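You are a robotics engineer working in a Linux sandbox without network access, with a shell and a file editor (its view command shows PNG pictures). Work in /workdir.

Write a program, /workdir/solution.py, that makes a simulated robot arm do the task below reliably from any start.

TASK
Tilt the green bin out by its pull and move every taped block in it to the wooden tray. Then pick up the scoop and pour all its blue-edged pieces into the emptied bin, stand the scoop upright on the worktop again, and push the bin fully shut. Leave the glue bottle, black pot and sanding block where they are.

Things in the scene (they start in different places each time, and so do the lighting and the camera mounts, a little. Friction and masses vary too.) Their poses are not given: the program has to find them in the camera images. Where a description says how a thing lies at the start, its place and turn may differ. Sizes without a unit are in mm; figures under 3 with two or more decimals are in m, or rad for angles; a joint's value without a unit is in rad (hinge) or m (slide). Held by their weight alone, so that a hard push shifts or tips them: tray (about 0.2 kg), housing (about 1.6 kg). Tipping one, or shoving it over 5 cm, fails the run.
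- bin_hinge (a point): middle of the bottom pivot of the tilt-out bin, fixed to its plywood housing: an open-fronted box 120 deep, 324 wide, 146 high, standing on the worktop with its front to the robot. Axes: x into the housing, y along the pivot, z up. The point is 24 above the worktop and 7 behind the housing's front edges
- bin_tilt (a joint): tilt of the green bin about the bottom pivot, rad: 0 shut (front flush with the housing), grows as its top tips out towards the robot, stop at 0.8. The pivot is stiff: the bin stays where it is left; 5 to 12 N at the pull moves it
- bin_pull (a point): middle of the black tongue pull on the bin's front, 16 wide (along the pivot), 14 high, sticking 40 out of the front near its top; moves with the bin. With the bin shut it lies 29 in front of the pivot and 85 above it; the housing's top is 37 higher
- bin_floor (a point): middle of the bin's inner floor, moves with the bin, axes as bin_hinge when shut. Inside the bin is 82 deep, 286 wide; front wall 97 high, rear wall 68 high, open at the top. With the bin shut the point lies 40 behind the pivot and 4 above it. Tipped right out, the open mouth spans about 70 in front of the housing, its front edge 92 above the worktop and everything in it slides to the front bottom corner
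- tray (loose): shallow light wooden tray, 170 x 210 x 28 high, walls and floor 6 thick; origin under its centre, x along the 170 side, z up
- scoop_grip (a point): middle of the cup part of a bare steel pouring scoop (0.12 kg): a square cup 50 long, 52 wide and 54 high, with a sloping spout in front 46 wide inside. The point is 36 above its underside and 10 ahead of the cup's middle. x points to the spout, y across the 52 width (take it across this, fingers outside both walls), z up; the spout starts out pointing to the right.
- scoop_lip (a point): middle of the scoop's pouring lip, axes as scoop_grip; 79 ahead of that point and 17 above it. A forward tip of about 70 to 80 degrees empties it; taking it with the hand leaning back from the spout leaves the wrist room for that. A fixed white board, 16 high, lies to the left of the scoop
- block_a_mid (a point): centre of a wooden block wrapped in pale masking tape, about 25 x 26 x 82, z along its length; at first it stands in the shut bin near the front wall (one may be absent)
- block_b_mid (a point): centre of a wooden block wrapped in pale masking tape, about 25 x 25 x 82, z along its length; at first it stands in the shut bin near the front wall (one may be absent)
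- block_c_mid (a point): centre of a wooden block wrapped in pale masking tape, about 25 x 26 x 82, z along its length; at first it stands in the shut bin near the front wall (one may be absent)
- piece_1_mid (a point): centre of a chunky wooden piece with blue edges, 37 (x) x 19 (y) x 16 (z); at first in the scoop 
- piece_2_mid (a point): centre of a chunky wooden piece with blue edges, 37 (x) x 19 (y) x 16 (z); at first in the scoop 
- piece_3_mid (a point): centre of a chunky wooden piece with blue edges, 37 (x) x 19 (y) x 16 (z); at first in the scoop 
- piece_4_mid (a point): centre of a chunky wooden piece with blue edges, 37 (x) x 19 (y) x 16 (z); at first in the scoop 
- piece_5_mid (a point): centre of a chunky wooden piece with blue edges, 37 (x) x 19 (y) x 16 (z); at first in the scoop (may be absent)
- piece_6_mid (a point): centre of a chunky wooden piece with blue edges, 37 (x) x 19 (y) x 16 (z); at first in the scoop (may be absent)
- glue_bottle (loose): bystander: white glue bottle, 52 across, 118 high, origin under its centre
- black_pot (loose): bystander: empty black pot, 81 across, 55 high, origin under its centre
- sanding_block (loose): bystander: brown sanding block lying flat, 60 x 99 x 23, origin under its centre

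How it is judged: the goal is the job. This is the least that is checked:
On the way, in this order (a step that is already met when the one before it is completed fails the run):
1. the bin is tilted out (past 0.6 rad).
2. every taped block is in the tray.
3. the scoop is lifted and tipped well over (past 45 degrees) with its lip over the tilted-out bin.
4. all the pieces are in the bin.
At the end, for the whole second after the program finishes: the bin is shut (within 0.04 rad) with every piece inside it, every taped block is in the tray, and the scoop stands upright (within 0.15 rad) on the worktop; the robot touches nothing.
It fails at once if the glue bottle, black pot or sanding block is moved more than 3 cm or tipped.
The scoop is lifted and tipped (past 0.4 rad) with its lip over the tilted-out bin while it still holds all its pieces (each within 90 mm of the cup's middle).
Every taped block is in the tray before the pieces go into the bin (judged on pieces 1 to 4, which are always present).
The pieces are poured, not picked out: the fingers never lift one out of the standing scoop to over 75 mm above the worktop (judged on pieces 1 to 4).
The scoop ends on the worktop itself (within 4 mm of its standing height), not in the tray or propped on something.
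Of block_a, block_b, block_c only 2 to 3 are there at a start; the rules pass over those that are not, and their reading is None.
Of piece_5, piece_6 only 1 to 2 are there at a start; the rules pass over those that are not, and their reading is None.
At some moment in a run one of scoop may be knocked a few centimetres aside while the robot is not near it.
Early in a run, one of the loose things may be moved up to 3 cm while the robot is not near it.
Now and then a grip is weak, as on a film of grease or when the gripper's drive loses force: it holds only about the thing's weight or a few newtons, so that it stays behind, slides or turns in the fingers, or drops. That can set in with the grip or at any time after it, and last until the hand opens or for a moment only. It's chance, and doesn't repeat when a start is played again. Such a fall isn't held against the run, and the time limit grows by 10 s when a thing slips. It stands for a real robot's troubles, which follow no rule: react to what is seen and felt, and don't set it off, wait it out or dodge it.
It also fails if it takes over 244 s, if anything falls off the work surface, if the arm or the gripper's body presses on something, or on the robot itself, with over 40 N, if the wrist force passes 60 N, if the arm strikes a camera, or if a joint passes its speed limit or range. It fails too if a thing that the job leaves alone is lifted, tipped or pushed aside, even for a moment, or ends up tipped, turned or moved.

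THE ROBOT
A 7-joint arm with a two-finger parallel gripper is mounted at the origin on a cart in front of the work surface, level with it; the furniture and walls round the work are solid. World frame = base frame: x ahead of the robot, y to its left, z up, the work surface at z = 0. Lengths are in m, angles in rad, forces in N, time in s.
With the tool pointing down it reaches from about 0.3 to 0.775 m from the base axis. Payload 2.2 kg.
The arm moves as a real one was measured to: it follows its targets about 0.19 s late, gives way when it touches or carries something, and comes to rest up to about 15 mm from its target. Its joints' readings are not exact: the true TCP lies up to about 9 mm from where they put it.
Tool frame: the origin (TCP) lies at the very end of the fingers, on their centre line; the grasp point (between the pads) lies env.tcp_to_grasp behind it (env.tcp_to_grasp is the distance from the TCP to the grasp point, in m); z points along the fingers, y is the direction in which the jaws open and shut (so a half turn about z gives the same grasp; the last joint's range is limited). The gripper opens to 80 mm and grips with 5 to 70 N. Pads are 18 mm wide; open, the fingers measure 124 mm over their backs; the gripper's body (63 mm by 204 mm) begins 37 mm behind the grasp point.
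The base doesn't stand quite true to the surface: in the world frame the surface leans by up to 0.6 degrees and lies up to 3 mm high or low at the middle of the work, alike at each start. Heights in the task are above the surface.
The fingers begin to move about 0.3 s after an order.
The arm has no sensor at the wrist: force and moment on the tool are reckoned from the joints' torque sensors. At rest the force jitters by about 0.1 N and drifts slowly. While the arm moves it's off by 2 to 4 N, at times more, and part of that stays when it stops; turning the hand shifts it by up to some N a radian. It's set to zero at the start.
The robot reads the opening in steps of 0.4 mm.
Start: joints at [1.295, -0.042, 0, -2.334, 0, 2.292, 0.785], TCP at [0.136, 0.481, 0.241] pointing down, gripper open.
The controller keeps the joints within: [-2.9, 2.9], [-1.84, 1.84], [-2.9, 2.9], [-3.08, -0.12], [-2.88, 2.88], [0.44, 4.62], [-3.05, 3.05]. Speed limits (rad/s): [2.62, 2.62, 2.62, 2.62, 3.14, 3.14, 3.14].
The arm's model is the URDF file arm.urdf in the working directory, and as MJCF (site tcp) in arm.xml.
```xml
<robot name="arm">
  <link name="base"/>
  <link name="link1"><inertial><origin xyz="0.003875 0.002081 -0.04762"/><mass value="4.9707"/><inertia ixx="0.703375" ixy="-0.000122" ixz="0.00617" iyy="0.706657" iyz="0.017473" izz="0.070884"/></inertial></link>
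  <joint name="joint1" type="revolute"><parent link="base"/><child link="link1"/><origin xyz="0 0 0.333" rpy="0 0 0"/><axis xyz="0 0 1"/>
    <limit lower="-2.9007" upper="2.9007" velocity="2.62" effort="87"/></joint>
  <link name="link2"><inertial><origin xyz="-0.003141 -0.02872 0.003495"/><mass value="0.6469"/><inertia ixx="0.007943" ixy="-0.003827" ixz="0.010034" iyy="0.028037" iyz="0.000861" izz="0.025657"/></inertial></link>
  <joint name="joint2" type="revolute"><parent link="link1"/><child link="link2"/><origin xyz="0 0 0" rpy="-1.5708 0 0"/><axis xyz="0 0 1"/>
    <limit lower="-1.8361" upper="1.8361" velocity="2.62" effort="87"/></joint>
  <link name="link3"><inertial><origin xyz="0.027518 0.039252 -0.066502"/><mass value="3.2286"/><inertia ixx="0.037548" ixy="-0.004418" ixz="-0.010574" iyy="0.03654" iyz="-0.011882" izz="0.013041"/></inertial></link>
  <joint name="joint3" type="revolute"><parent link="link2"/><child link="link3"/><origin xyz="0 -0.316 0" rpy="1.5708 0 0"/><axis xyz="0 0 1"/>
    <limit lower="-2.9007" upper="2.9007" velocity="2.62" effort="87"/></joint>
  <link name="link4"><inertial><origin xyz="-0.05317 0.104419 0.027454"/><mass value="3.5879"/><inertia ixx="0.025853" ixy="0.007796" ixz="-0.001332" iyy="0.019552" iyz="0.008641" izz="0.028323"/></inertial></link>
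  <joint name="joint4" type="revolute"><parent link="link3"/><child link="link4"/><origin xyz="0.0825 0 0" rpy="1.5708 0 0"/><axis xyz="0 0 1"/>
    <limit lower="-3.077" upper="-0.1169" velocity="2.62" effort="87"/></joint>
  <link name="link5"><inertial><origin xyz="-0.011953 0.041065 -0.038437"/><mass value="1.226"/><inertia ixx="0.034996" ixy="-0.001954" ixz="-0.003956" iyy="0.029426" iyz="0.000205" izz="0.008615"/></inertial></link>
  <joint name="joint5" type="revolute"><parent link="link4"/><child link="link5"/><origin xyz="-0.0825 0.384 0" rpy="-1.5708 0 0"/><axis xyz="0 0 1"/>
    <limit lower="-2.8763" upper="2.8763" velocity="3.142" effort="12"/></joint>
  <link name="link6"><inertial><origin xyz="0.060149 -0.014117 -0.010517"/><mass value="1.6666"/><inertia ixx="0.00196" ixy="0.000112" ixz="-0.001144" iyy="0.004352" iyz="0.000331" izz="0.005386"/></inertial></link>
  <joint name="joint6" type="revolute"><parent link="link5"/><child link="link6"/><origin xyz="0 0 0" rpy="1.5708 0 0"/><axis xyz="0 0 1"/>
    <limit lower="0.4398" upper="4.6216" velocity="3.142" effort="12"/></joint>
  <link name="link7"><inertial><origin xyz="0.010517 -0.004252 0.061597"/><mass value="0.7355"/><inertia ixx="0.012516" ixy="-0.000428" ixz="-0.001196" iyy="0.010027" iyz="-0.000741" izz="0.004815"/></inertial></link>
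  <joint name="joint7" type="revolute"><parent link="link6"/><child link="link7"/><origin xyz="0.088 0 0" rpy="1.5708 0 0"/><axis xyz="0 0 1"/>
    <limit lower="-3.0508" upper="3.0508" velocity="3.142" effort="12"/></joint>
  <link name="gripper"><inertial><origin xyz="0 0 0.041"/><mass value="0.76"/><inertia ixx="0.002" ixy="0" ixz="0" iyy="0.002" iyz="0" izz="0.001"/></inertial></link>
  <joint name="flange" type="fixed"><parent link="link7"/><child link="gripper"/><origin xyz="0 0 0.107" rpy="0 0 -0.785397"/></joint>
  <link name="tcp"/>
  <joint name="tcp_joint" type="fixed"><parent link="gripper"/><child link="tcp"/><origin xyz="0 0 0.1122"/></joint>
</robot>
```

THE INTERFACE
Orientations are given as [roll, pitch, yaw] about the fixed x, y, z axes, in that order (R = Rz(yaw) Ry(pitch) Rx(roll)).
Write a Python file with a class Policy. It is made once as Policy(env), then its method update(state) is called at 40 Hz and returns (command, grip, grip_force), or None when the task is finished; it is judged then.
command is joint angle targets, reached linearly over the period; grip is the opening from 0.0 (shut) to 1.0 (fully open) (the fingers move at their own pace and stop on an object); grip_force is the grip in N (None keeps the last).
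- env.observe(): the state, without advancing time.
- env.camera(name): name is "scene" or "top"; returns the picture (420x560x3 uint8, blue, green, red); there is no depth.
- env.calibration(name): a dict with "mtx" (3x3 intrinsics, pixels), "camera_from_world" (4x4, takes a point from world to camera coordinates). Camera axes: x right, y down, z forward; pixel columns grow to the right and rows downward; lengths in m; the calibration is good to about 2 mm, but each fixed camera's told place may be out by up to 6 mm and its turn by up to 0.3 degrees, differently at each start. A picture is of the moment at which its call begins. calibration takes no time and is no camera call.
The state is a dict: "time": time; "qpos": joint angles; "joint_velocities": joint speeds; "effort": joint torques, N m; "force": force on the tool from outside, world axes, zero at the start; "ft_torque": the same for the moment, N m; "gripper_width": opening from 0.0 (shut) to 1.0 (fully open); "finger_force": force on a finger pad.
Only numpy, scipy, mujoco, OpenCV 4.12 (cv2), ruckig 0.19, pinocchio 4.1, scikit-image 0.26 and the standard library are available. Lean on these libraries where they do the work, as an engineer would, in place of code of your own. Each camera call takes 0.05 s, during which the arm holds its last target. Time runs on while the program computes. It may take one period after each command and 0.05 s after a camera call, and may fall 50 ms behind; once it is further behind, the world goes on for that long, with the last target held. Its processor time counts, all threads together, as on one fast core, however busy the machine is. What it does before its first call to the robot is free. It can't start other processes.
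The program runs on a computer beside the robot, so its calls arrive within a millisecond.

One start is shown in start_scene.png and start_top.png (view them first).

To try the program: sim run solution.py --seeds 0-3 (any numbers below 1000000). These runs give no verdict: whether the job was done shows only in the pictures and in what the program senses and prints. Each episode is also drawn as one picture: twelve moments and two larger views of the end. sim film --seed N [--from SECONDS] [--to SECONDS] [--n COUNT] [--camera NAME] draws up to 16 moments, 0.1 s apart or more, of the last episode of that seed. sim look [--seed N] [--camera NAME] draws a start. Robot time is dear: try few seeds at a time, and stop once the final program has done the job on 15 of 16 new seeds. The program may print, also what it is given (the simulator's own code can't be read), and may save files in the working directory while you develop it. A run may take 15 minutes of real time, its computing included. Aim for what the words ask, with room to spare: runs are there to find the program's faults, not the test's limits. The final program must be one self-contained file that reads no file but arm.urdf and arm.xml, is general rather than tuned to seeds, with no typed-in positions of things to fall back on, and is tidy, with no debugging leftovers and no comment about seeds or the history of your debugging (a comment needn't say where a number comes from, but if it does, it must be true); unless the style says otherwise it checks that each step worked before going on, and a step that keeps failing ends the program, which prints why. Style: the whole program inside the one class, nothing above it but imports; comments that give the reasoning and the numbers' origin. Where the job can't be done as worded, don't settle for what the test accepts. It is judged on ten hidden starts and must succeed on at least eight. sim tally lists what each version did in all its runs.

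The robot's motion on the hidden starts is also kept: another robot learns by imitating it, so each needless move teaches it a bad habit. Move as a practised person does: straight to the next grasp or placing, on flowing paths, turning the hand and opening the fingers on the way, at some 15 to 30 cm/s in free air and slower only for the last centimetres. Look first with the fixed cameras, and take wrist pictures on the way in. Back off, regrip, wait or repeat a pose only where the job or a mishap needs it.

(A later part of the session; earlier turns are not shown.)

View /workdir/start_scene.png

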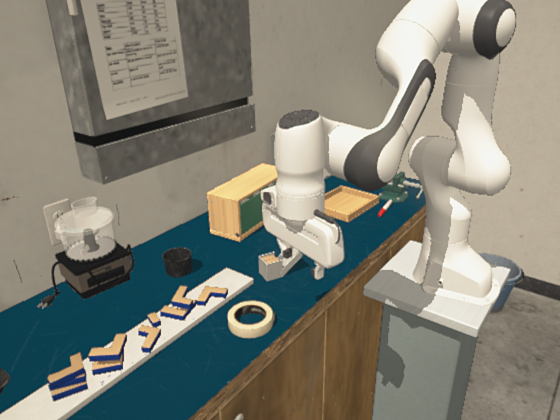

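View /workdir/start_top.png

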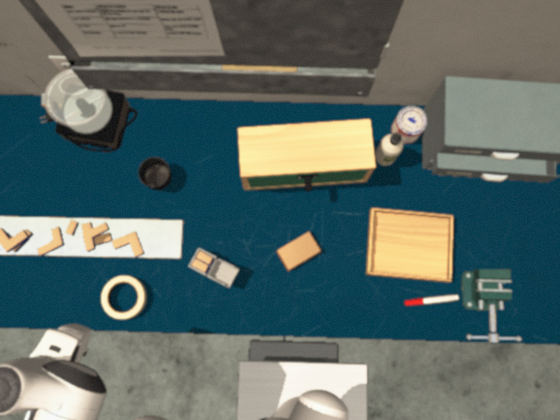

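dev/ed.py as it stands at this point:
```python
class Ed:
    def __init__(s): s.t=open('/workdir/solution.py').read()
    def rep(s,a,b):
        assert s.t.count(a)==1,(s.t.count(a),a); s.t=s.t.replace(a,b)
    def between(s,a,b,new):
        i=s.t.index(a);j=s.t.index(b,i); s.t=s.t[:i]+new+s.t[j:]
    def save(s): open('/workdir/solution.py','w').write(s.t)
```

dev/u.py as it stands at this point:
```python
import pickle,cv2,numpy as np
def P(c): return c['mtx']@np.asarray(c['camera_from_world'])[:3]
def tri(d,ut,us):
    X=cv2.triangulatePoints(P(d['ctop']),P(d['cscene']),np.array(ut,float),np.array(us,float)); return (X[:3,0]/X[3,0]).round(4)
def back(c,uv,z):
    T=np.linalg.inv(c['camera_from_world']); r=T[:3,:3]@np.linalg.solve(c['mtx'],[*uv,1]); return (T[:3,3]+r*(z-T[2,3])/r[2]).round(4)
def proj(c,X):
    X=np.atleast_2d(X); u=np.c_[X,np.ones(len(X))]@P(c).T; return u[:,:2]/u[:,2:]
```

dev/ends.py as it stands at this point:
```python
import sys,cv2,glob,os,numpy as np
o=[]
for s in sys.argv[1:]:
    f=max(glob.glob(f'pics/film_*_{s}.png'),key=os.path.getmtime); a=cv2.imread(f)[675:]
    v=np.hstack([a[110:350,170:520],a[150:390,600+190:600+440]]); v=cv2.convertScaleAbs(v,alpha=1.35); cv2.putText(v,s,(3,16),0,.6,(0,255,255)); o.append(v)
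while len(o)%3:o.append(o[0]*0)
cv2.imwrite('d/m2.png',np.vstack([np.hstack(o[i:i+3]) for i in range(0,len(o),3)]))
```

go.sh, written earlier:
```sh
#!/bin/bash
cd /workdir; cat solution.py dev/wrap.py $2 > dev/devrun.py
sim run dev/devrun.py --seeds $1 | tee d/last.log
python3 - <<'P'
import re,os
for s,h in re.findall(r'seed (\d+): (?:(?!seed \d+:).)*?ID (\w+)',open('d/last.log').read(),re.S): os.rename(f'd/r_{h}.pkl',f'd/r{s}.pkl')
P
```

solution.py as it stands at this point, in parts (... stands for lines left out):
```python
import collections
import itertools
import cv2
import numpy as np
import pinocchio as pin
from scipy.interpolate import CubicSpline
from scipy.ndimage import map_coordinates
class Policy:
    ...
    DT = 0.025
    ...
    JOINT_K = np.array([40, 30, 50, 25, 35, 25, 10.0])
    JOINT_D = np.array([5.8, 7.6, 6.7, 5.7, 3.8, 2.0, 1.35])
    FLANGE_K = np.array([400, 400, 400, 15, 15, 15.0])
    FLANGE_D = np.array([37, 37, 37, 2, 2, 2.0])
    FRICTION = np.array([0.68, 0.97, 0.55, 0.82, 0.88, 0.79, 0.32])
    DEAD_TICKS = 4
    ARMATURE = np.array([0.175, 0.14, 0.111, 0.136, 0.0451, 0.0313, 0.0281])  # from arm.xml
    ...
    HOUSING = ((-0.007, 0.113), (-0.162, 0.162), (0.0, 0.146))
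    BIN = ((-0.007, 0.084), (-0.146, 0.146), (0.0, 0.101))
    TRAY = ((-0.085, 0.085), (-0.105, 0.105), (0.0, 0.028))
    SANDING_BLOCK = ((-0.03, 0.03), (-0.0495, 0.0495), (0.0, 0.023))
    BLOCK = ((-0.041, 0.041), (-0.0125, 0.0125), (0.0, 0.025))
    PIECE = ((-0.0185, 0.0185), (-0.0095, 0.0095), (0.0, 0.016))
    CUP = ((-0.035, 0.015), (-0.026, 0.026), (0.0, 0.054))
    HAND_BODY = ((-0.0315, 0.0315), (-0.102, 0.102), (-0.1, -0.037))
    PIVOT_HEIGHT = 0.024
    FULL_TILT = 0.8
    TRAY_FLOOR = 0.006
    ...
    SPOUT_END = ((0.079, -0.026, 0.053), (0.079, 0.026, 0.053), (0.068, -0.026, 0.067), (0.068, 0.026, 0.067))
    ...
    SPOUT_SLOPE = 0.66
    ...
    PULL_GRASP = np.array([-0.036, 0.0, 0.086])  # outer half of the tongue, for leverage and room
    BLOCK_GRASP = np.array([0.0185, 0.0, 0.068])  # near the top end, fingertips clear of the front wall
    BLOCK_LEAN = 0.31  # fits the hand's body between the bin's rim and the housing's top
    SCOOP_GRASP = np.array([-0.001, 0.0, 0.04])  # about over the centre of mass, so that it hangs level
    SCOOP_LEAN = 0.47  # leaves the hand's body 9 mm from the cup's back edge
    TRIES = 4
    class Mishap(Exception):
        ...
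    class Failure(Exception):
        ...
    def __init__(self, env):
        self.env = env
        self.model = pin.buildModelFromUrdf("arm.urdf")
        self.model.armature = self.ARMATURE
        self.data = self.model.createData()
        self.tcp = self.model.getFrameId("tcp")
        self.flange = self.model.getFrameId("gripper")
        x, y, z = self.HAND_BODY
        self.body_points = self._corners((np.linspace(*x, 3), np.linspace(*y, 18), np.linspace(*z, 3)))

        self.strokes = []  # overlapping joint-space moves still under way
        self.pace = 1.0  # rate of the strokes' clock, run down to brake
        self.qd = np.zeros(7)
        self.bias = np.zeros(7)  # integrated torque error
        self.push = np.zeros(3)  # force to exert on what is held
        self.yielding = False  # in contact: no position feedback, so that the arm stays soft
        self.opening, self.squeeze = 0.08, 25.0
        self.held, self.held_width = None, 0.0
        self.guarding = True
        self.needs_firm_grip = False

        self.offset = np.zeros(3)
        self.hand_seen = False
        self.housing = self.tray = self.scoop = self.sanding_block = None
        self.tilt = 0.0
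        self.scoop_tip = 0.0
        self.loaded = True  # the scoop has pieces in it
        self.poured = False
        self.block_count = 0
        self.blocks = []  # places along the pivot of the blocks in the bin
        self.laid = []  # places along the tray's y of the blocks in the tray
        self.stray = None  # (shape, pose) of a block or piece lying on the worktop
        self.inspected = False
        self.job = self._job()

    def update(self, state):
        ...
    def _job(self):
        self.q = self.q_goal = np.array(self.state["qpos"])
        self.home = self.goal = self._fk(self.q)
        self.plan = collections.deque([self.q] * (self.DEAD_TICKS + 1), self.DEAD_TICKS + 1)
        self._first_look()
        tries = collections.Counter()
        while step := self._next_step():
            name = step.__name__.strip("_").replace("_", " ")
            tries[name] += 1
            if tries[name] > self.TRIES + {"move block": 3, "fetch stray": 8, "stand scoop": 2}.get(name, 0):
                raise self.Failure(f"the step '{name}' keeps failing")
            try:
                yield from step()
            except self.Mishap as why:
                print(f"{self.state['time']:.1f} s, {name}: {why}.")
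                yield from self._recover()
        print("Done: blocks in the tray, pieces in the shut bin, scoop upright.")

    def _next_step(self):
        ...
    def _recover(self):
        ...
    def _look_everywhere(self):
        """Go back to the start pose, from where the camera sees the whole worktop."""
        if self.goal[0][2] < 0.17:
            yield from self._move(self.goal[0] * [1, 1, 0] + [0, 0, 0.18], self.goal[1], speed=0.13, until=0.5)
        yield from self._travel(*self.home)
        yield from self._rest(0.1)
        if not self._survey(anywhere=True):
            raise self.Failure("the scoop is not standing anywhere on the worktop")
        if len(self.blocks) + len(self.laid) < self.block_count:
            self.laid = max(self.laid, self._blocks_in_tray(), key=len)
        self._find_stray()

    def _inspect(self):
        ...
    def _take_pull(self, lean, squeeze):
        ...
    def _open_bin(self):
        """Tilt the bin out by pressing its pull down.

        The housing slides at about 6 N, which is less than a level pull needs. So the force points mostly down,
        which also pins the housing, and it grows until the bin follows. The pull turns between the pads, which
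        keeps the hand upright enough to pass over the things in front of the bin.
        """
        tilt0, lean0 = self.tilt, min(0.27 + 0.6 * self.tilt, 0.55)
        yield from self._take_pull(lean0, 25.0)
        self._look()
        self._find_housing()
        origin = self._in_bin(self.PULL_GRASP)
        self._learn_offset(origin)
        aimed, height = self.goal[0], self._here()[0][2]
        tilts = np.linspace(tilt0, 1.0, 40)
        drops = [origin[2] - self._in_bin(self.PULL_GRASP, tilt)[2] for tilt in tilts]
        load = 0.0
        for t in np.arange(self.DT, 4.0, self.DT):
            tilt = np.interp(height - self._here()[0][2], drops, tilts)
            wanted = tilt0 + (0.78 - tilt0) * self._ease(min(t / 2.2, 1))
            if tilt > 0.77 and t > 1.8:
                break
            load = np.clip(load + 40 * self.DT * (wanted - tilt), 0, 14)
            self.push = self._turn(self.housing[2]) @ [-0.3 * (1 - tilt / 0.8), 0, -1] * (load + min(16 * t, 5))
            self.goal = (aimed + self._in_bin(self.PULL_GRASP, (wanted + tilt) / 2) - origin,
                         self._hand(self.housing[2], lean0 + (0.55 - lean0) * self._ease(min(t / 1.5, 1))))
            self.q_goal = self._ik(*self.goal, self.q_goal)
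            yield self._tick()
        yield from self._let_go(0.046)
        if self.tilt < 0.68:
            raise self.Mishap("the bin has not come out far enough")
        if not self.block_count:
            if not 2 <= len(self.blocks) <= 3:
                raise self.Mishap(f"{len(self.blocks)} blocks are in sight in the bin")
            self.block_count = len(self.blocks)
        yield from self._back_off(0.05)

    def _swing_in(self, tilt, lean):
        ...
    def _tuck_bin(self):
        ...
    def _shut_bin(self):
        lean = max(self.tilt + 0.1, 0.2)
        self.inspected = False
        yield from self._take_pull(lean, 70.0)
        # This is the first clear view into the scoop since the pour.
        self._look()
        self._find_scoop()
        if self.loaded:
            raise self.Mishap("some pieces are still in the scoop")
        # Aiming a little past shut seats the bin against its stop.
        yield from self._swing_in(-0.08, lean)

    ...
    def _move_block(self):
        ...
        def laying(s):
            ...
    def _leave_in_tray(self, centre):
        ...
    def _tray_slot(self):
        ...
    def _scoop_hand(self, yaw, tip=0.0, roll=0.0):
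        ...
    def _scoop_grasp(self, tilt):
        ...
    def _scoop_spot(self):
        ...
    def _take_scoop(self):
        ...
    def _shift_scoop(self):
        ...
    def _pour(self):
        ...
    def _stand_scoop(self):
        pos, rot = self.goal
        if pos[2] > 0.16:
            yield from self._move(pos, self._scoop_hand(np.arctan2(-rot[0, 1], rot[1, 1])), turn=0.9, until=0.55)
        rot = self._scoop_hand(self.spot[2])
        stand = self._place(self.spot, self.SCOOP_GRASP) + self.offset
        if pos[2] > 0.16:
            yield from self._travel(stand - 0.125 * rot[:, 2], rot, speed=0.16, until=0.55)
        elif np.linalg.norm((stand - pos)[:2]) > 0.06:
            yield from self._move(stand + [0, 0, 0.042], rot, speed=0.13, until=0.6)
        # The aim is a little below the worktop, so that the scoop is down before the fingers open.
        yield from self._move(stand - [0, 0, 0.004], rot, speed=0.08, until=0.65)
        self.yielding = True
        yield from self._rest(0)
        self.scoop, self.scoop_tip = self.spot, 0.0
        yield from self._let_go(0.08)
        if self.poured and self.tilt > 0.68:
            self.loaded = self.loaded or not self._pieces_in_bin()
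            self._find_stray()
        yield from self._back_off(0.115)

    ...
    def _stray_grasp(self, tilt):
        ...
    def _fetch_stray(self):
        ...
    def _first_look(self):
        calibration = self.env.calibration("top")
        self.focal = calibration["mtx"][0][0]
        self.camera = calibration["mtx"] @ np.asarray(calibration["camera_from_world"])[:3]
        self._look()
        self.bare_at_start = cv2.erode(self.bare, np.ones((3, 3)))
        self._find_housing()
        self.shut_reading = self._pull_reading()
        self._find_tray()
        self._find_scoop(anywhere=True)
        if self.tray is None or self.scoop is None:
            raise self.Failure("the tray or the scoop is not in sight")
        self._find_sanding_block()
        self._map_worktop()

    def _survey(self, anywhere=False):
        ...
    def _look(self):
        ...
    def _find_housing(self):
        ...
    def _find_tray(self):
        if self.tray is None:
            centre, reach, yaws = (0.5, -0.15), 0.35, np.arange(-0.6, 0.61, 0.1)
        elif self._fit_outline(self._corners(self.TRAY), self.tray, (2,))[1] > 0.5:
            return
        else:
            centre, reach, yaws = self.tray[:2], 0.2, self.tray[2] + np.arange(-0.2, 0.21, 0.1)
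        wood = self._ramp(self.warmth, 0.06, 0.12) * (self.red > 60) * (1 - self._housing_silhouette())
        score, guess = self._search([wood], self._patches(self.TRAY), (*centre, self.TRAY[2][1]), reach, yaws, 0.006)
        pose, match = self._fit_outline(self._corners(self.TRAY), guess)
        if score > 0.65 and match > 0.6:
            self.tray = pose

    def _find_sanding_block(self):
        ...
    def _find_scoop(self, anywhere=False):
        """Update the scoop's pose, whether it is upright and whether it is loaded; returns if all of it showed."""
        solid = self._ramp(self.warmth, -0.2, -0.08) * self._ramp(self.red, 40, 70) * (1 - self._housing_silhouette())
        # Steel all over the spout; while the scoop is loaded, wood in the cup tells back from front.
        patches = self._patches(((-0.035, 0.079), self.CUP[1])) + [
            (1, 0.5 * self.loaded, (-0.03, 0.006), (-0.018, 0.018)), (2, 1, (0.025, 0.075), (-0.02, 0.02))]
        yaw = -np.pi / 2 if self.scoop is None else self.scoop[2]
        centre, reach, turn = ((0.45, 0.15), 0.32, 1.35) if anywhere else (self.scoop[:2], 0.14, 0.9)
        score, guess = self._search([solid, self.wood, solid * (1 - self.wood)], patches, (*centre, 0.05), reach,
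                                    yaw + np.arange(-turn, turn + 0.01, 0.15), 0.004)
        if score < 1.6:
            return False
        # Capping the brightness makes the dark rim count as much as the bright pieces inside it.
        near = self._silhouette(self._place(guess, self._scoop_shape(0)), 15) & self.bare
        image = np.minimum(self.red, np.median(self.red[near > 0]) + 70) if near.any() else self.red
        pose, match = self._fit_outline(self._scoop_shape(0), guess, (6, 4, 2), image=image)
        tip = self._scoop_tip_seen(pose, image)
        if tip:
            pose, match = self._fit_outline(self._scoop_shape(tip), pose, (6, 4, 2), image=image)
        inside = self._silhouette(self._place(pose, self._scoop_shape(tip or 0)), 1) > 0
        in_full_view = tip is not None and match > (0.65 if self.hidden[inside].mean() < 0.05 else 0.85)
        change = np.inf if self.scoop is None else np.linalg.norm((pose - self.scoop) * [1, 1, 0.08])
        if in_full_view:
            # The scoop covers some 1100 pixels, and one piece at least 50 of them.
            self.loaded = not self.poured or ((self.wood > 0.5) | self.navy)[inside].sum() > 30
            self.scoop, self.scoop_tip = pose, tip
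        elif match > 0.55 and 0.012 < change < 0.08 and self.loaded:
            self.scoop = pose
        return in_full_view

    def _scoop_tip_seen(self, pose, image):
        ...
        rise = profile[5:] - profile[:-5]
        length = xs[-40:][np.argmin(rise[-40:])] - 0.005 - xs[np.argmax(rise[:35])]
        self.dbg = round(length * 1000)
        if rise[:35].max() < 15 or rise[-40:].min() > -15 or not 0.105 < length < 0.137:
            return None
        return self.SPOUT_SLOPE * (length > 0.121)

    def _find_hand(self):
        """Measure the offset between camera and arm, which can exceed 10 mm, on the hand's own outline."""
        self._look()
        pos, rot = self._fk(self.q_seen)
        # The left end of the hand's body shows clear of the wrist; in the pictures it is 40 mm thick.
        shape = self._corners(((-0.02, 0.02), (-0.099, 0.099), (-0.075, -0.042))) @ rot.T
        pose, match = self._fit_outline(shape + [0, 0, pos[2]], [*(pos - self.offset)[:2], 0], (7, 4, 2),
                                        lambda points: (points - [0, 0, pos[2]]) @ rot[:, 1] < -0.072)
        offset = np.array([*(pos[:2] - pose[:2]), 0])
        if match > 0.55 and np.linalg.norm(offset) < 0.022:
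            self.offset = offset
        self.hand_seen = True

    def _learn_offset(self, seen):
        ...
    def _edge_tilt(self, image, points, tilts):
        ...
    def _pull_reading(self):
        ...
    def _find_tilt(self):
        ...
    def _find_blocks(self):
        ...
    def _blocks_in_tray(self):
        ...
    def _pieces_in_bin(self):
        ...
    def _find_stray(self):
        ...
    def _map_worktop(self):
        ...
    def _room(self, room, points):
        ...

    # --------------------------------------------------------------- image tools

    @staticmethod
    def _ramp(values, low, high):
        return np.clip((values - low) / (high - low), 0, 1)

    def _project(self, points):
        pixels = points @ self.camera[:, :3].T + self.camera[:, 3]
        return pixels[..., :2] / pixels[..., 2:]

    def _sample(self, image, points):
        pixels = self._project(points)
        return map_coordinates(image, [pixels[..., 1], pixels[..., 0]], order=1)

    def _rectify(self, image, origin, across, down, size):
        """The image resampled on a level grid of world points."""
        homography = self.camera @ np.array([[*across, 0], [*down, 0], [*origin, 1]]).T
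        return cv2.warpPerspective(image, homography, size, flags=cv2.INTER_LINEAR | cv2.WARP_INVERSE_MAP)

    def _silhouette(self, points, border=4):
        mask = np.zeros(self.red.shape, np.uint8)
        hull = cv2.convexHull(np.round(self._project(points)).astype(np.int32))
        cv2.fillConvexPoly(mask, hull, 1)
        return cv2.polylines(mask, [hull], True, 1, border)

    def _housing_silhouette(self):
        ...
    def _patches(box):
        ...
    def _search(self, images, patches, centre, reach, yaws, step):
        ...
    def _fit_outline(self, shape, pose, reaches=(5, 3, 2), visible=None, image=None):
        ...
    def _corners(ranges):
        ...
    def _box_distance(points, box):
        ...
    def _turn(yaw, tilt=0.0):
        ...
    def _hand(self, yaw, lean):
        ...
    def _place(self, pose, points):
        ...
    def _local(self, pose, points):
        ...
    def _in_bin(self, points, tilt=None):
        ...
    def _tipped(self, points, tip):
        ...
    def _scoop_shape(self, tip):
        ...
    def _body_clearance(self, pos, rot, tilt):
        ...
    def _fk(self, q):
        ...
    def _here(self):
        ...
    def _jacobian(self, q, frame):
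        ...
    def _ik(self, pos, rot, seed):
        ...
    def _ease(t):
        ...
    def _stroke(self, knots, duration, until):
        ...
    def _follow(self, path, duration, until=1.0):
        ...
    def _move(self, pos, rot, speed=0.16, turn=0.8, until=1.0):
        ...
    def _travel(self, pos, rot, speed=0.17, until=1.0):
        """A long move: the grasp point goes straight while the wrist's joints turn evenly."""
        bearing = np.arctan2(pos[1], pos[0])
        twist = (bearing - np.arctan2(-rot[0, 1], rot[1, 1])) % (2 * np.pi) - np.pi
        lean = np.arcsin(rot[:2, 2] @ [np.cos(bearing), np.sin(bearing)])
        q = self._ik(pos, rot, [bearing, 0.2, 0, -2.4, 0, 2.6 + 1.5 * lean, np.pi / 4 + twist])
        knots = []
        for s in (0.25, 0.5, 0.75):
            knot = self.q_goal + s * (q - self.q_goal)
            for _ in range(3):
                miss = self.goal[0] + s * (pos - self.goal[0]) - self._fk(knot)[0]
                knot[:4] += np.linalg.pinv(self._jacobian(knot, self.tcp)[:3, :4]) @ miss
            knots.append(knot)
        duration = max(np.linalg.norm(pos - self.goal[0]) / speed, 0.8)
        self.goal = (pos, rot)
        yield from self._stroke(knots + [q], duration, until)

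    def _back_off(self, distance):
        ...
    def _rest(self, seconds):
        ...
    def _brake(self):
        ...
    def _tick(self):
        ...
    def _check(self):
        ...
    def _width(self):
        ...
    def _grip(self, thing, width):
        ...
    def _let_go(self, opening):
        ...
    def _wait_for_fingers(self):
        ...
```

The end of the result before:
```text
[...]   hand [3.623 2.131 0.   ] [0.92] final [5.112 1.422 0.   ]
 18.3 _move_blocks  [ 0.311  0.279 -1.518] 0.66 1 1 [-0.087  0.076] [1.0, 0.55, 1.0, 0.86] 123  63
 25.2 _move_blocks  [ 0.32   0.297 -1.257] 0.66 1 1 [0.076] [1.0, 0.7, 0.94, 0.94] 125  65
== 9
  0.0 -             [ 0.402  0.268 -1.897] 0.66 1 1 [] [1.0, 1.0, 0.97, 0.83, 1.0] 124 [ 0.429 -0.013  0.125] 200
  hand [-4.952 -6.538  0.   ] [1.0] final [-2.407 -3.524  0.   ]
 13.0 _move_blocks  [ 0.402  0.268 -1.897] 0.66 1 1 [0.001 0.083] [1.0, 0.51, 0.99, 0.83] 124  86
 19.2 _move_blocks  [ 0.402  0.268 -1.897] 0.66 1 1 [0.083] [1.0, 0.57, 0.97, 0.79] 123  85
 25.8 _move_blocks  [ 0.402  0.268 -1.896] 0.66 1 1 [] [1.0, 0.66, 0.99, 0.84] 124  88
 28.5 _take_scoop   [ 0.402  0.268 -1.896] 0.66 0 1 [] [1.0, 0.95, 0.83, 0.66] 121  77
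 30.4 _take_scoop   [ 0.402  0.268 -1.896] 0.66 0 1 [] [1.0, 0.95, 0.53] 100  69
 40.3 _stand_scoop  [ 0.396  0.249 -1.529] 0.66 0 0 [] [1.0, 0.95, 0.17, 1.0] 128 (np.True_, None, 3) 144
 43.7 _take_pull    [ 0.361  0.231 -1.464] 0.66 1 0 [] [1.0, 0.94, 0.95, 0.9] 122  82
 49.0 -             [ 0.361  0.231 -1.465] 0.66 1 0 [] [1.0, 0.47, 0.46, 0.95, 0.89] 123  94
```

```bash
cd /workdir; python3 - <<'E'
import sys; sys.path.insert(0,'dev')
from ed import Ed
e=Ed()
e.rep("""        elif self._fit_outline(self._corners(self.TRAY), self.tray, (2,))[1] > 0.5:
            return
""","")
e.between("        pose, match = self._fit_outline(self._scoop_shape(0), guess, (6","    def _find_hand",'''        pose, match = self._fit_outline(self._scoop_shape(self.scoop_tip), guess, (8, 5, 3, 2), image=image)
        inside = self._silhouette(self._place(pose, self._scoop_shape(self.scoop_tip)), 1) > 0
        change = 0.0 if self.scoop is None else np.linalg.norm((pose - self.scoop) * [1, 1, 0.08])
        if match < (0.6 if self.hidden[inside].mean() < 0.05 else 0.8):
            # Partly hidden by the arm: good enough only to show that it has been knocked.
            if match > 0.55 and 0.012 < change < 0.08 and self.loaded:
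                self.scoop, self.tip_known = pose, False
            return False
        self.scoop = pose
        # The scoop covers some 1100 pixels, and one piece at least 50 of them.
        self.loaded = not self.poured or ((self.wood > 0.5) | self.navy)[inside].sum() > 30
        if change > 0.005 or not self.tip_known:
            self._find_scoop_tip(image)
        return True

    def _find_scoop_tip(self, image):
        """From above, a scoop tipped onto its spout looks much like an upright one; the scene camera tells."""
        blue, green, red = cv2.split(self.env.camera("scene").astype(np.float32))
        steel = ((np.abs(red - blue) < 0.1 * (red + blue + 10)) & (red > 0.85 * green) & (red > 45)).astype(np.float32)
        spout = np.vstack([self._corners((self.CUP[0][1:], self.CUP[1], (0, 0.022))), self.SPOUT_END])
        options = []
        for tip in (0.0, self.SPOUT_SLOPE):
            middle = self._scoop_shape(self.scoop_tip).mean(0) - self._scoop_shape(tip).mean(0)
            guess = self.scoop + self._turn(self.scoop[2])[:, 0] * middle[0]
            pose, _ = self._fit_outline(self._scoop_shape(tip), guess, image=image)
            cup, ramp = (self._silhouette(self._place(pose, self._tipped(part, tip)), 1, self.side_camera)
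                         for part in (self._corners(self.CUP), spout))
            shape = cup | ramp
            ring = cv2.dilate(shape, np.ones((9, 9))) - shape
            x, y, w, h = cv2.boundingRect(ring)
            template = (shape / shape.sum() - ring / ring.sum())[y:y + h, x:x + w].astype(np.float32)
            # The two cameras may disagree by some 20 mm, which is 7 pixels here.
            score = cv2.matchTemplate(steel[y - 7:y + h + 7, x - 7:x + w + 7], template, cv2.TM_CCORR).max()
            options.append((score, tip, pose))
        (worse, _, _), (score, tip, pose) = sorted(options, key=lambda option: option[0])
        self.dbg = [round(float(o[0]), 2) for o in options]
        self.tip_known = score > 0.5 and score > worse + 0.06
        if self.tip_known:
            self.scoop, self.scoop_tip = pose, tip

''')
e.between("        calibration = self.env.calibration(\"top\")","        self._look()\n        self.bare_at","""        top, side = self.env.calibration("top"), self.env.calibration("scene")
        self.focal = top["mtx"][0][0]
        self.camera, self.side_camera = (np.asarray(c["mtx"]) @ np.asarray(c["camera_from_world"])[:3]
                                         for c in (top, side))
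""")
e.rep("""    def _project(self, points):
        pixels = points @ self.camera[:, :3].T + self.camera[:, 3]
""","""    def _project(self, points, camera=None):
        camera = self.camera if camera is None else camera
        pixels = points @ camera[:, :3].T + camera[:, 3]
""")
e.rep("def _silhouette(self, points, border=4):","def _silhouette(self, points, border=4, camera=None):")
e.rep("np.round(self._project(points)).astype(np.int32)","np.round(self._project(points, camera)).astype(np.int32)")
e.rep("        self.scoop_tip = 0.0\n","        self.scoop_tip, self.tip_known = 0.0, True\n")
e.rep("self.scoop, self.scoop_tip = self.spot, 0.0","self.scoop, self.scoop_tip, self.tip_known = self.spot, 0.0, False")
e.save()
E
cat > dev/off2.py <<'E'
import sys,time,glob; sys.path.insert(0,'dev'); sys.path.insert(0,'.')
from u import *
import solution
np.set_printoptions(precision=3,suppress=True,linewidth=220)
for f in [f'd/old/r{i}.pkl' for i in range(10)]+[f'd/s{i}.pkl' for i in range(24)]:
    d=pickle.load(open(f,'rb')); st='pics' not in d
    cur=dict(top=d['top'][0],scene=d['scene'][0],st=d['st']) if st else dict(top=d['pics'][0]['im'],st=d['pics'][0]['st'])
    class E:
        tcp_to_grasp=.0088
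        calibration=lambda n:d['c'+n]; camera=lambda n:cur[n]; observe=lambda:cur['st']
    p=solution.Policy(E); p._first_look(); p.dbg=None
    if not st:
        cur=dict(top=d['pics'][-2]['im'],scene=d['pics'][-1]['im'],st=d['pics'][-1]['st']); p.scoop=d['pics'][-1]['scoop']; p.poured=True; p.loaded=False
    p.tip_known=False; r=p._survey(); print(f,r,p.scoop,p.scoop_tip,p.tip_known,p.loaded,p.dbg,round(p.tilt,3))
E
python3 dev/off2.py
```

```text
d/old/r0.pkl False [ 0.485  0.263 -1.698] 0.0 False False None -0.001
d/old/r1.pkl False [ 0.353  0.189 -1.51 ] 0.0 False False None 0.08
d/old/r2.pkl True [ 0.407  0.223 -1.704] 0.0 True False [0.93, 0.58] 0.01
d/old/r3.pkl True [ 0.371  0.235 -1.682] 0.0 True False [0.91, 0.59] 0.391
d/old/r4.pkl True [ 0.451  0.231 -1.751] 0.0 True False [0.92, 0.59] -0.006
d/old/r5.pkl True [ 0.474  0.214 -1.729] 0.0 True False [0.9, 0.59] -0.001
d/old/r6.pkl True [ 0.349  0.276 -1.61 ] 0.0 True False [0.93, 0.57] -0.002
d/old/r7.pkl True [ 0.339  0.233 -1.574] 0.66 True False [0.47, 0.86] 0.009
d/old/r8.pkl False [ 0.326  0.279 -1.305] 0.0 False False None 0.8
d/old/r9.pkl True [ 0.364  0.213 -1.52 ] 0.0 True False [0.88, 0.64] 0.002
d/s0.pkl True [ 0.466  0.263 -2.072] 0.0 True True [0.67, 0.49] 0.0
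d/s1.pkl True [ 0.422  0.178 -1.579] 0.66 True True [0.4, 0.52] 0.0
d/s2.pkl True [ 0.456  0.219 -2.007] 0.0 True True [0.55, 0.47] 0.0
d/s3.pkl True [ 0.415  0.238 -1.867] 0.0 True True [0.62, 0.47] -0.0
d/s4.pkl True [ 0.447  0.228 -1.692] 0.0 True True [0.66, 0.55] -0.0
d/s5.pkl True [ 0.425  0.213 -1.853] 0.0 True True [0.64, 0.5] 0.0
d/s6.pkl True [ 0.416  0.22  -1.382] 0.0 False True [0.55, 0.58] -0.0
d/s7.pkl True [ 0.441  0.194 -2.047] 0.0 False True [0.5, 0.48] 0.0
d/s8.pkl True [ 0.406  0.24  -1.985] 0.0 True True [0.71, 0.5] 0.0
d/s9.pkl True [ 0.396  0.249 -1.929] 0.0 True True [0.73, 0.52] 0.0
d/s10.pkl True [ 0.336  0.285 -0.924] 0.0 False True [0.61, 0.65] 0.0
d/s11.pkl True [ 0.41   0.21  -1.471] 0.66 True True [0.46, 0.57] 0.0
d/s12.pkl True [ 0.493  0.222 -1.696] 0.0 True True [0.75, 0.55] 0.0
d/s13.pkl True [ 0.44   0.187 -1.62 ] 0.66 True True [0.45, 0.59] 0.0
d/s14.pkl True [ 0.439  0.232 -2.195] 0.0 True True [0.54, 0.44] 0.0
d/s15.pkl True [ 0.378  0.244 -1.211] 0.0 True True [0.69, 0.62] 0.0
d/s16.pkl True [ 0.356  0.288 -1.503] 0.0 True True [0.7, 0.48] 0.0
d/s17.pkl True [ 0.417  0.211 -1.651] 0.0 False True [0.56, 0.57] 0.0
d/s18.pkl True [ 0.443  0.164 -1.467] 0.0 False True [0.35, 0.45] 0.0
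d/s19.pkl True [ 0.413  0.265 -1.781] 0.0 True True [0.54, 0.37] 0.0
d/s20.pkl True [ 0.448  0.233 -1.141] 0.0 True True [0.8, 0.64] -0.0
d/s21.pkl True [ 0.447  0.234 -1.656] 0.0 False True [0.57, 0.52] -0.0
d/s22.pkl True [ 0.437  0.222 -2.086] 0.0 True True [0.6, 0.49] -0.0
d/s23.pkl True [ 0.485  0.191 -1.834] 0.0 False True [0.5, 0.5] 0.0
```

```bash
cd /workdir; python3 - <<'E'
import sys; sys.path.insert(0,'dev')
from ed import Ed
e=Ed()
e.rep("        self.dbg = [round(float(o[0]), 2) for o in options]\n        self.tip_known = score > 0.5 and score > worse + 0.06","        # In clear view the right pose scores about 0.9 and the wrong one 0.6; behind the arm neither scores well.\n        self.tip_known = score > 0.68 and score > worse + 0.12")
e.rep('"""Go back to the start pose, from where the camera sees the whole worktop."""','"""Swing the arm aside to the right, where it hides none of the work from either camera."""')
e.rep("self._travel(*self.home)","self._travel(np.array([0.21, -0.38, 0.24]), self._hand(-0.9, 0))")
e.rep("self.home = self.goal =","self.goal =")
e.rep("""            for _ in range(3):
                miss = self.goal[0] + s * (pos - self.goal[0]) - self._fk(knot)[0]
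""","""            point = self.goal[0] + s * (pos - self.goal[0])
            point[:2] *= max(1, 0.36 / np.linalg.norm(point[:2]))  # round the arm's own base
            for _ in range(3):
                miss = point - self._fk(knot)[0]
""")
e.save()
E
dev/go.sh 0-2; for s in 0 1 2; do python3 dev/an.py $s; done; python3 dev/ends.py 0 1 2
```

View /workdir/d/m2.png

```text
seed 0: ran (42.88 s, 0.06 s of it while the program computed)
  peaks (forces smoothed over 0.04 s; joint_speed as a share of its limit): {'wrist_N': 8.7, 'joint_speed': 0.62}
  printed:
    Done: blocks in the tray, pieces in the shut bin, scoop upright.
    ID e7cc64
seed 1: ran (41.74 s, 0.09 s of it while the program computed)
  peaks (forces smoothed over 0.04 s; joint_speed as a share of its limit): {'wrist_N': 10.16, 'joint_speed': 0.49}
  printed:
    Done: blocks in the tray, pieces in the shut bin, scoop upright.
    ID fe096e
seed 2: ran (30.9 s)
  peaks (forces smoothed over 0.04 s; joint_speed as a share of its limit): {'wrist_N': 18.73, 'joint_speed': 0.63}
  printed:
    5.4 s, stand scoop: the hand has run into something.
    28.8 s, move block: the hand has run into something.
    Traceback (most recent call last):
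      File "/workdir/dev/devrun.py", line 123, in _job
        yield from step()
      File "/workdir/dev/devrun.py", line 295, in _move_block
        yield from self._move(grasp, rot, speed=0.09, until=0.75)
      File "/workdir/dev/devrun.py", line 982, in _move
        yield from self._follow(lambda s: (pos0 + s * shift, pin.exp3(s * spin) @ rot0), duration, until)
      File "/workdir/dev/devrun.py", line 975, in _follow
        yield from self._stroke(knots[1:], duration, until)
      File "/workdir/dev/devrun.py", line 967, in _stroke
        yield self._tick()
              ~~~~~~~~~~^^
      File "/workdir/dev/devrun.py", line 1123, in _tick
        r=super()._tick()
      File "/workdir/dev/devrun.py", line 1022, in _tick
        self._check()
        ~~~~~~~~~~~^^
      File "/workdir/dev/devrun.py", line 1059, in _check
        raise self.Mishap("the hand has run into something")
    program.Policy.Mishap: the hand has run into something
    
    During handling of the above exception, another exception occurred:
    
    Traceback (most recent call last):
      File "/workdir/dev/devrun.py", line 1126, in update
        try: r=super().update(st)
               ~~~~~~~~~~~~~~^^^^
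      File "/workdir/dev/devrun.py", line 104, in update
        return next(self.job, None)
      File "/workdir/dev/devrun.py", line 126, in _job
        yield from self._recover()
      File "/workdir/dev/devrun.py", line 168, in _recover
        yield from self._move(pos, rot, speed=0.12, until=0.5)
      File "/workdir/dev/devrun.py", line 982, in _move
        yield from self._follow(lambda s: (pos0 + s * shift, pin.exp3(s * spin) @ rot0), duration, until)
      File "/workdir/dev/devrun.py", line 975, in _follow
        yield from self._stroke(knots[1:], duration, until)
      File "/workdir/dev/devrun.py", line 967, in _stroke
        yield self._tick()
              ~~~~~~~~~~^^
      File "/workdir/dev/devrun.py", line 1123, in _tick
        r=super()._tick()
      File "/workdir/dev/devrun.py", line 1022, in _tick
        self._check()
        ~~~~~~~~~~~^^
      File "/workdir/dev/devrun.py", line 1059, in _check
        raise self.Mishap("the hand has run into something")
    program.Policy.Mishap: the hand has run into something
    
    ID f3d0ec
seed 0 drawn, picture: /workdir/pics/film_43_0.png
seed 1 drawn, picture: /workdir/pics/film_43_1.png
seed 2 drawn, picture: /workdir/pics/film_43_2.png
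3 run
0.00 STEP _open_bin
3.20   hand [-0.5 -1.6  0. ]
4.17   grip pull 15.700 25 [-0.4  1.1  0.6]
4.17   offset [-0.4 -0.7  0. ]
6.17   survey H [ 0.573  0.05  -0.123] tilt 0.798 T [ 0.464 -0.267  0.088] S [ 0.466  0.263 -2.071] 0.000 True loaded True B [-0.088 -0.001]
6.95 STEP _move_block
8.78   grip block 25.200 12 [-0.2  0.7  0.3]
12.05   survey H [ 0.573  0.05  -0.123] tilt 0.792 T [ 0.464 -0.267  0.087] S [ 0.466  0.263 -2.071] 0.000 True loaded True B [-0.002]
12.70 STEP _move_block
15.60   grip block 25.500 12 [ 0.2 -1.2  0.6]
18.90   survey H [ 0.573  0.05  -0.123] tilt 0.794 T [ 0.464 -0.267  0.088] S [ 0.466  0.263 -2.069] 0.000 True loaded True B []
19.88 STEP _pour
24.15   grip scoop 52.500 39 [-0.5 -0.2  1.5]
24.15   offset [ 7.8 -3.7  0. ]
28.70 STEP _stand_scoop
32.95   survey H [ 0.575  0.05  -0.133] tilt 0.791 T [ 0.464 -0.267  0.088] S [ 0.346  0.293 -1.694] 0.000 False loaded False B []
33.42   stray None
33.85 STEP _shut_bin
37.25   grip pull 15.000 70 [-0.2  1.8  0.4]
39.65   survey H [ 0.582  0.047 -0.137] tilt 0.042 T [ 0.464 -0.267  0.088] S [ 0.355  0.291 -1.789] 0.000 True loaded False B []
40.48 STEP _inspect
41.38   survey H [ 0.581  0.047 -0.137] tilt -0.001 T [ 0.464 -0.267  0.088] S [ 0.355  0.291 -1.79 ] 0.000 True loaded False B []
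41.38 STEP None
gaps [(np.float64(37.2), np.float64(0.12))]
0.00 STEP _open_bin
3.40   hand [  7.2 -11.1   0. ]
4.38   grip pull 15.700 25 [-1.3  0.7  0.4]
4.38   offset [ 7.  -9.3  0. ]
6.33   survey H [0.626 0.045 0.106] tilt 0.800 T [ 0.464 -0.264 -0.037] S [ 0.422  0.161 -1.638] 0.000 False loaded True B [-0.079  0.081]
7.10 STEP _move_block
8.93   grip block 25.500 12 [ 0.1 -0.2  0.8]
12.03   survey H [0.626 0.045 0.106] tilt 0.797 T [ 0.465 -0.264 -0.036] S [ 0.422  0.162 -1.638] 0.000 True loaded True B [0.081]
12.65 STEP _move_block
15.65   grip block 25.200 12 [ 0.6 -1.4  1.5]
19.12   survey H [0.626 0.045 0.107] tilt 0.799 T [ 0.465 -0.264 -0.038] S [ 0.422  0.162 -1.638] 0.000 True loaded True B []
19.98 STEP _pour
23.75   grip scoop 51.800 40 [ 0.  -0.2  1.2]
23.75   offset [ 7.8 -9.4  0. ]
28.10 STEP _stand_scoop
31.98   survey H [0.626 0.045 0.107] tilt 0.799 T [ 0.464 -0.264 -0.037] S [ 0.402  0.232 -1.464] 0.000 False loaded False B []
32.45   stray None
32.88 STEP _shut_bin
36.12   grip pull 15.000 70 [-0.4  1.3  0.5]
38.48   survey H [0.631 0.046 0.101] tilt 0.020 T [ 0.464 -0.264 -0.037] S [ 0.373  0.196 -1.439] 0.000 False loaded False B []
39.30 STEP _inspect
40.20   survey H [0.63  0.046 0.101] tilt 0.002 T [ 0.464 -0.264 -0.035] S [ 0.373  0.196 -1.428] 0.000 True loaded False B []
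40.20 STEP None
gaps [(np.float64(36.1), np.float64(0.12))]
0.00 STEP _shift_scoop
3.70   grip scoop 51.400 40 [-0.5  0.6  1.5]
3.70   offset [ 1.  -0.5  0. ]
4.10 STEP _stand_scoop
5.67 STEP _stand_scoop
6.40   survey H [ 0.606  0.09  -0.102] tilt -0.002 T [ 0.465 -0.265 -0.179] S [ 0.326  0.338 -1.673] 0.000 False loaded True B []
7.30 STEP _open_bin
9.62   hand [-2.4 -2.9  0. ]
10.60   grip pull 15.700 25 [-1.7  1.3 -0.3]
10.60   offset [-2.3 -2.5  0. ]
12.55   survey H [ 0.606  0.09  -0.105] tilt 0.800 T [ 0.465 -0.265 -0.179] S [ 0.33   0.338 -1.686] 0.000 True loaded True B [-0.081  0.001  0.082]
13.32 STEP _move_block
15.15   grip block 25.500 12 [-0.3 -0.6  0.3]
18.57   survey H [ 0.606  0.09  -0.106] tilt 0.796 T [ 0.465 -0.265 -0.178] S [ 0.33   0.338 -1.688] 0.000 True loaded True B [0.001 0.082]
19.20 STEP _move_block
22.15   grip block 25.500 12 [-0.2 -1.5  0.4]
25.68   survey H [ 0.606  0.09  -0.106] tilt 0.796 T [ 0.467 -0.265 -0.169] S [ 0.33   0.338 -1.687] 0.000 True loaded True B [0.082]
26.40 STEP _move_block
gaps [(np.float64(12.6), np.float64(0.12))]
```

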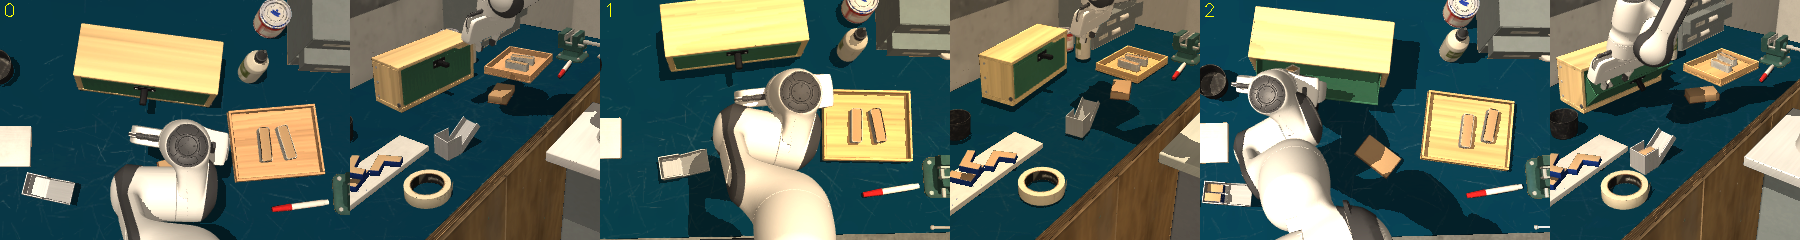

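```bash
cd /workdir; python3 - <<'E'
import sys; sys.path.insert(0,'dev')
from u import *
np.set_printoptions(precision=2,suppress=True,linewidth=200)
L=pickle.load(open('d/r2.pkl','rb'))['log']
for a,b in((4.3,5.9),(27.6,29.5)):
  for l in [l for l in L if a<=l['time']<=b][::3]: print('%.2f'%l['time'],(l['pm']*1000).round(),((l['pm']-l['p'])*1000).round(),l['force'].round(),l['qd'],l['joint_velocities'].round(1))
E
```

```text
4.30 [455. 221.  79.] [-0.  0. -0.] [ 2. -2. -2.] [ 0.63  0.47 -0.09 -2.07 -0.26  2.14  0.36] [ 0.  -0.2  0.  -0.1  0.  -0.1  0. ]
4.38 [453. 223.  82.] [0. 0. 0.] [ 4. -2. -1.] [ 0.64  0.47 -0.09 -2.08 -0.26  2.14  0.36] [ 0.1 -0.1 -0.  -0.1 -0.  -0.  -0. ]
4.45 [448. 227.  82.] [-0.  0.  0.] [ 3. -0. -2.] [ 0.66  0.46 -0.09 -2.1  -0.26  2.14  0.37] [ 0.2 -0.1  0.  -0.2 -0.   0.1 -0. ]
4.53 [441. 233.  81.] [-1. -0. -1.] [ 1. -3. -1.] [ 0.69  0.45 -0.09 -2.11 -0.27  2.15  0.37] [ 0.3 -0.1 -0.  -0.2 -0.   0.1  0. ]
4.60 [432. 241.  80.] [-1.  0. -2.] [ 3. -4. -3.] [ 0.72  0.44 -0.09 -2.13 -0.27  2.16  0.37] [ 0.4 -0.1  0.  -0.2 -0.   0.1  0.1]
4.67 [421. 251.  79.] [-1.  0. -3.] [ 2. -3. -2.] [ 0.75  0.43 -0.09 -2.14 -0.27  2.16  0.38] [ 0.4 -0.1  0.  -0.2 -0.   0.1  0.1]
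4.75 [408. 263.  80.] [-1.  1. -2.] [ 1. -2. -4.] [ 0.79  0.42 -0.09 -2.16 -0.27  2.17  0.38] [ 0.5 -0.1  0.  -0.2 -0.   0.1  0.1]
4.83 [395. 276.  81.] [-1.  2. -1.] [-0. -0. -3.] [ 0.82  0.42 -0.09 -2.17 -0.27  2.17  0.39] [ 0.5 -0.1  0.  -0.2 -0.   0.1  0.1]
4.90 [382. 289.  81.] [-1.  2. -1.] [ 1. -2. -3.] [ 0.86  0.41 -0.09 -2.18 -0.27  2.18  0.39] [ 0.5 -0.1  0.  -0.1  0.   0.   0. ]
4.97 [369. 301.  82.] [-1.  2. -0.] [ 1. -1. -2.] [ 0.89  0.41 -0.09 -2.19 -0.27  2.18  0.39] [ 0.4 -0.1  0.  -0.1  0.   0.   0. ]
5.05 [357. 311.  82.] [-1.  1. -0.] [ 0. -2. -2.] [ 0.92  0.42 -0.09 -2.19 -0.27  2.19  0.4 ] [ 0.4 -0.   0.  -0.1 -0.   0.   0. ]
5.12 [347. 320.  79.] [-0.  0.  0.] [ 1. -2. -1.] [ 0.95  0.43 -0.09 -2.19 -0.27  2.2   0.4 ] [ 0.3  0.1 -0.  -0.  -0.   0.1  0.1]
5.20 [339. 327.  73.] [-0.  0.  0.] [-1. -1.  0.] [ 0.97  0.46 -0.1  -2.18 -0.27  2.22  0.4 ] [ 0.3  0.3 -0.1  0.   0.   0.3  0.1]
5.28 [333. 333.  62.] [ 0. -0. -0.] [-0.  1. -0.] [ 0.98  0.48 -0.1  -2.18 -0.26  2.24  0.41] [ 0.3  0.4 -0.1  0.1  0.   0.3  0. ]
5.35 [330. 336.  51.] [ 0. -0. -1.] [-3.  0. -0.] [ 0.99  0.5  -0.11 -2.18 -0.26  2.26  0.41] [ 0.2  0.4 -0.1  0.1  0.1  0.3  0. ]
5.42 [328. 338.  41.] [ 1. -1. -2.] [-3. -0. 35.] [ 0.99  0.51 -0.11 -2.17 -0.26  2.27  0.41] [ 0.1  0.1 -0.1  0.1  0.1 -0.1  0. ]
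5.50 [329. 339.  42.] [3. 0. 4.] [-1. -1. -1.] [ 0.99  0.51 -0.11 -2.17 -0.26  2.27  0.41] [ 0.   0.  -0.   0.   0.   0.1  0. ]
5.58 [330. 340.  42.] [3. 1. 5.] [-1. -1. -1.] [ 0.99  0.51 -0.11 -2.17 -0.26  2.27  0.41] [ 0.  0.  0.  0.  0. -0. -0.]
5.65 [330. 340.  42.] [3. 1. 6.] [-1. -1.  0.] [ 0.99  0.51 -0.11 -2.17 -0.26  2.27  0.41] [-0.  0. -0. -0. -0.  0. -0.]
5.72 [330. 340.  42.] [3. 1. 6.] [-1. -1.  1.] [ 0.99  0.51 -0.11 -2.17 -0.26  2.27  0.41] [ 0. -0.  0. -0. -0.  0.  0.]
5.80 [330. 340.  42.] [3. 1. 6.] [-1. -1.  1.] [ 0.99  0.51 -0.11 -2.17 -0.26  2.27  0.41] [ 0.  0. -0. -0. -0. -0. -0.]
5.88 [330. 340.  42.] [3. 1. 6.] [-1. -1.  1.] [ 0.99  0.51 -0.11 -2.17 -0.26  2.27  0.41] [ 0.  0. -0.  0.  0. -0.  0.]
27.60 [ 478. -104.  152.] [ 1.  2. -0.] [-2. -4. -1.] [-0.17  0.08  0.02 -2.59  0.1   2.9   0.67] [ 0.8 -0.  -0.2  0.  -0.5 -0.   1. ]
27.68 [483. -81. 152.] [ 1.  2. -0.] [-1. -3. -2.] [-0.11  0.08  0.   -2.58  0.06  2.9   0.75] [ 0.8  0.  -0.2  0.1 -0.5 -0.1  1. ]
27.75 [488. -59. 152.] [ 1.  1. -0.] [-2. -4.  0.] [-0.05  0.09 -0.01 -2.57  0.02  2.9   0.83] [ 0.8  0.1 -0.2  0.1 -0.5 -0.1  1. ]
27.82 [493. -36. 153.] [ 1.  0. -0.] [-3. -5. -1.] [ 0.01  0.1  -0.02 -2.56 -0.02  2.89  0.9 ] [ 0.8  0.1 -0.2  0.2 -0.5 -0.1  1. ]
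27.90 [499. -13. 153.] [ 2. -0. -0.] [-1. -3. -1.] [ 0.07  0.11 -0.04 -2.54 -0.05  2.89  0.98] [ 0.8  0.1 -0.2  0.2 -0.5 -0.1  1. ]
27.98 [504.  10. 153.] [ 2. -0. -0.] [-3. -2.  0.] [ 0.13  0.12 -0.05 -2.53 -0.09  2.88  1.05] [ 0.8  0.2 -0.2  0.2 -0.5 -0.   1. ]
28.05 [509.  32. 153.] [ 2. -0. -1.] [-2. -3. -2.] [ 0.18  0.14 -0.07 -2.5  -0.13  2.88  1.12] [ 0.7  0.2 -0.2  0.3 -0.5 -0.   1. ]
28.12 [513.  53. 153.] [ 2. -0. -1.] [-1. -3.  1.] [ 0.23  0.15 -0.08 -2.48 -0.16  2.88  1.18] [ 0.7  0.2 -0.2  0.3 -0.5 -0.   0.9]
28.20 [517.  73. 153.] [ 1. -0. -1.] [-1. -3.  1.] [ 0.27  0.17 -0.09 -2.46 -0.19  2.87  1.24] [ 0.6  0.2 -0.2  0.3 -0.4 -0.   0.9]
28.27 [521.  92. 154.] [ 1. -0. -1.] [-2. -4.  1.] [ 0.31  0.18 -0.1  -2.44 -0.22  2.87  1.3 ] [ 0.6  0.2 -0.2  0.3 -0.4 -0.   0.8]
28.35 [525. 108. 154.] [ 1. -0. -0.] [-2. -2.  1.] [ 0.35  0.2  -0.12 -2.42 -0.24  2.87  1.34] [ 0.5  0.2 -0.2  0.3 -0.3 -0.   0.7]
28.43 [529. 123. 153.] [ 1. -1.  0.] [ 0. -3. -0.] [ 0.39  0.23 -0.14 -2.39 -0.25  2.88  1.38] [ 0.5  0.3 -0.2  0.3 -0.3  0.   0.6]
28.50 [534. 136. 150.] [ 1. -1.  0.] [-3. -3.  1.] [ 0.43  0.27 -0.16 -2.36 -0.25  2.9   1.4 ] [ 0.5  0.4 -0.3  0.3 -0.1  0.1  0.4]
28.57 [540. 146. 143.] [ 1. -2.  0.] [-3. -2.  1.] [ 0.46  0.32 -0.18 -2.33 -0.24  2.91  1.41] [ 0.5  0.5 -0.3  0.4 -0.   0.2  0.2]
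28.65 [547. 154. 134.] [ 1. -2.  0.] [-1. -3.  2.] [ 0.49  0.36 -0.2  -2.3  -0.22  2.93  1.41] [ 0.4  0.6 -0.3  0.4  0.2  0.2  0.1]
28.73 [555. 161. 122.] [ 1. -2. -1.] [-2. -1.  1.] [ 0.51  0.41 -0.21 -2.27 -0.2   2.95  1.4 ] [ 0.3  0.6 -0.2  0.4  0.3  0.2 -0. ]
28.80 [563. 167. 113.] [ 2. -0.  1.] [-7. -3. 18.] [ 0.51  0.44 -0.22 -2.25 -0.18  2.96  1.39] [ 0.2  0.4 -0.1  0.3  0.3  0.5 -0.1]
28.88 [571. 174. 113.] [ 4.  4. 11.] [-6.  1. 11.] [ 0.52  0.46 -0.22 -2.24 -0.17  2.96  1.39] [ 0.1  0.2 -0.   0.3  0.2 -0.  -0.1]
28.95 [574. 178. 113.] [ 3.  6. 17.] [-7. -1.  9.] [ 0.52  0.47 -0.22 -2.23 -0.17  2.97  1.39] [ 0.   0.1 -0.   0.1  0.1 -0.  -0.1]
29.02 [574. 179. 113.] [ 2.  6. 20.] [-6. -1.  9.] [ 0.52  0.47 -0.22 -2.23 -0.17  2.97  1.39] [ 0.  0. -0. -0.  0. -0. -0.]
29.10 [574. 179. 113.] [ 1.  6. 20.] [-6. -2.  9.] [ 0.52  0.47 -0.22 -2.23 -0.17  2.97  1.39] [-0.  0. -0. -0.  0.  0.  0.]
29.18 [574. 179. 113.] [ 1.  6. 20.] [-6. -2. 10.] [ 0.52  0.47 -0.22 -2.23 -0.17  2.97  1.39] [ 0.  0. -0. -0.  0.  0. -0.]
29.25 [574. 179. 113.] [ 1.  6. 20.] [-6. -2. 10.] [ 0.52  0.47 -0.22 -2.23 -0.17  2.97  1.39] [-0. -0. -0. -0. -0. -0. -0.]
29.32 [574. 179. 113.] [ 1.  6. 20.] [-6. -2.  9.] [ 0.52  0.47 -0.22 -2.23 -0.17  2.97  1.39] [ 0. -0. -0.  0. -0. -0.  0.]
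29.40 [574. 179. 113.] [ 1.  6. 20.] [-3. -2.  7.] [ 0.52  0.47 -0.22 -2.23 -0.17  2.97  1.39] [-0.  0. -0.  0.  0. -0.  0.]
29.48 [574. 177. 112.] [ 1.  5. 19.] [ 0. -2.  7.] [ 0.52  0.47 -0.22 -2.23 -0.17  2.97  1.39] [-0.  0. -0.  0.  0.  0.  0.]
```

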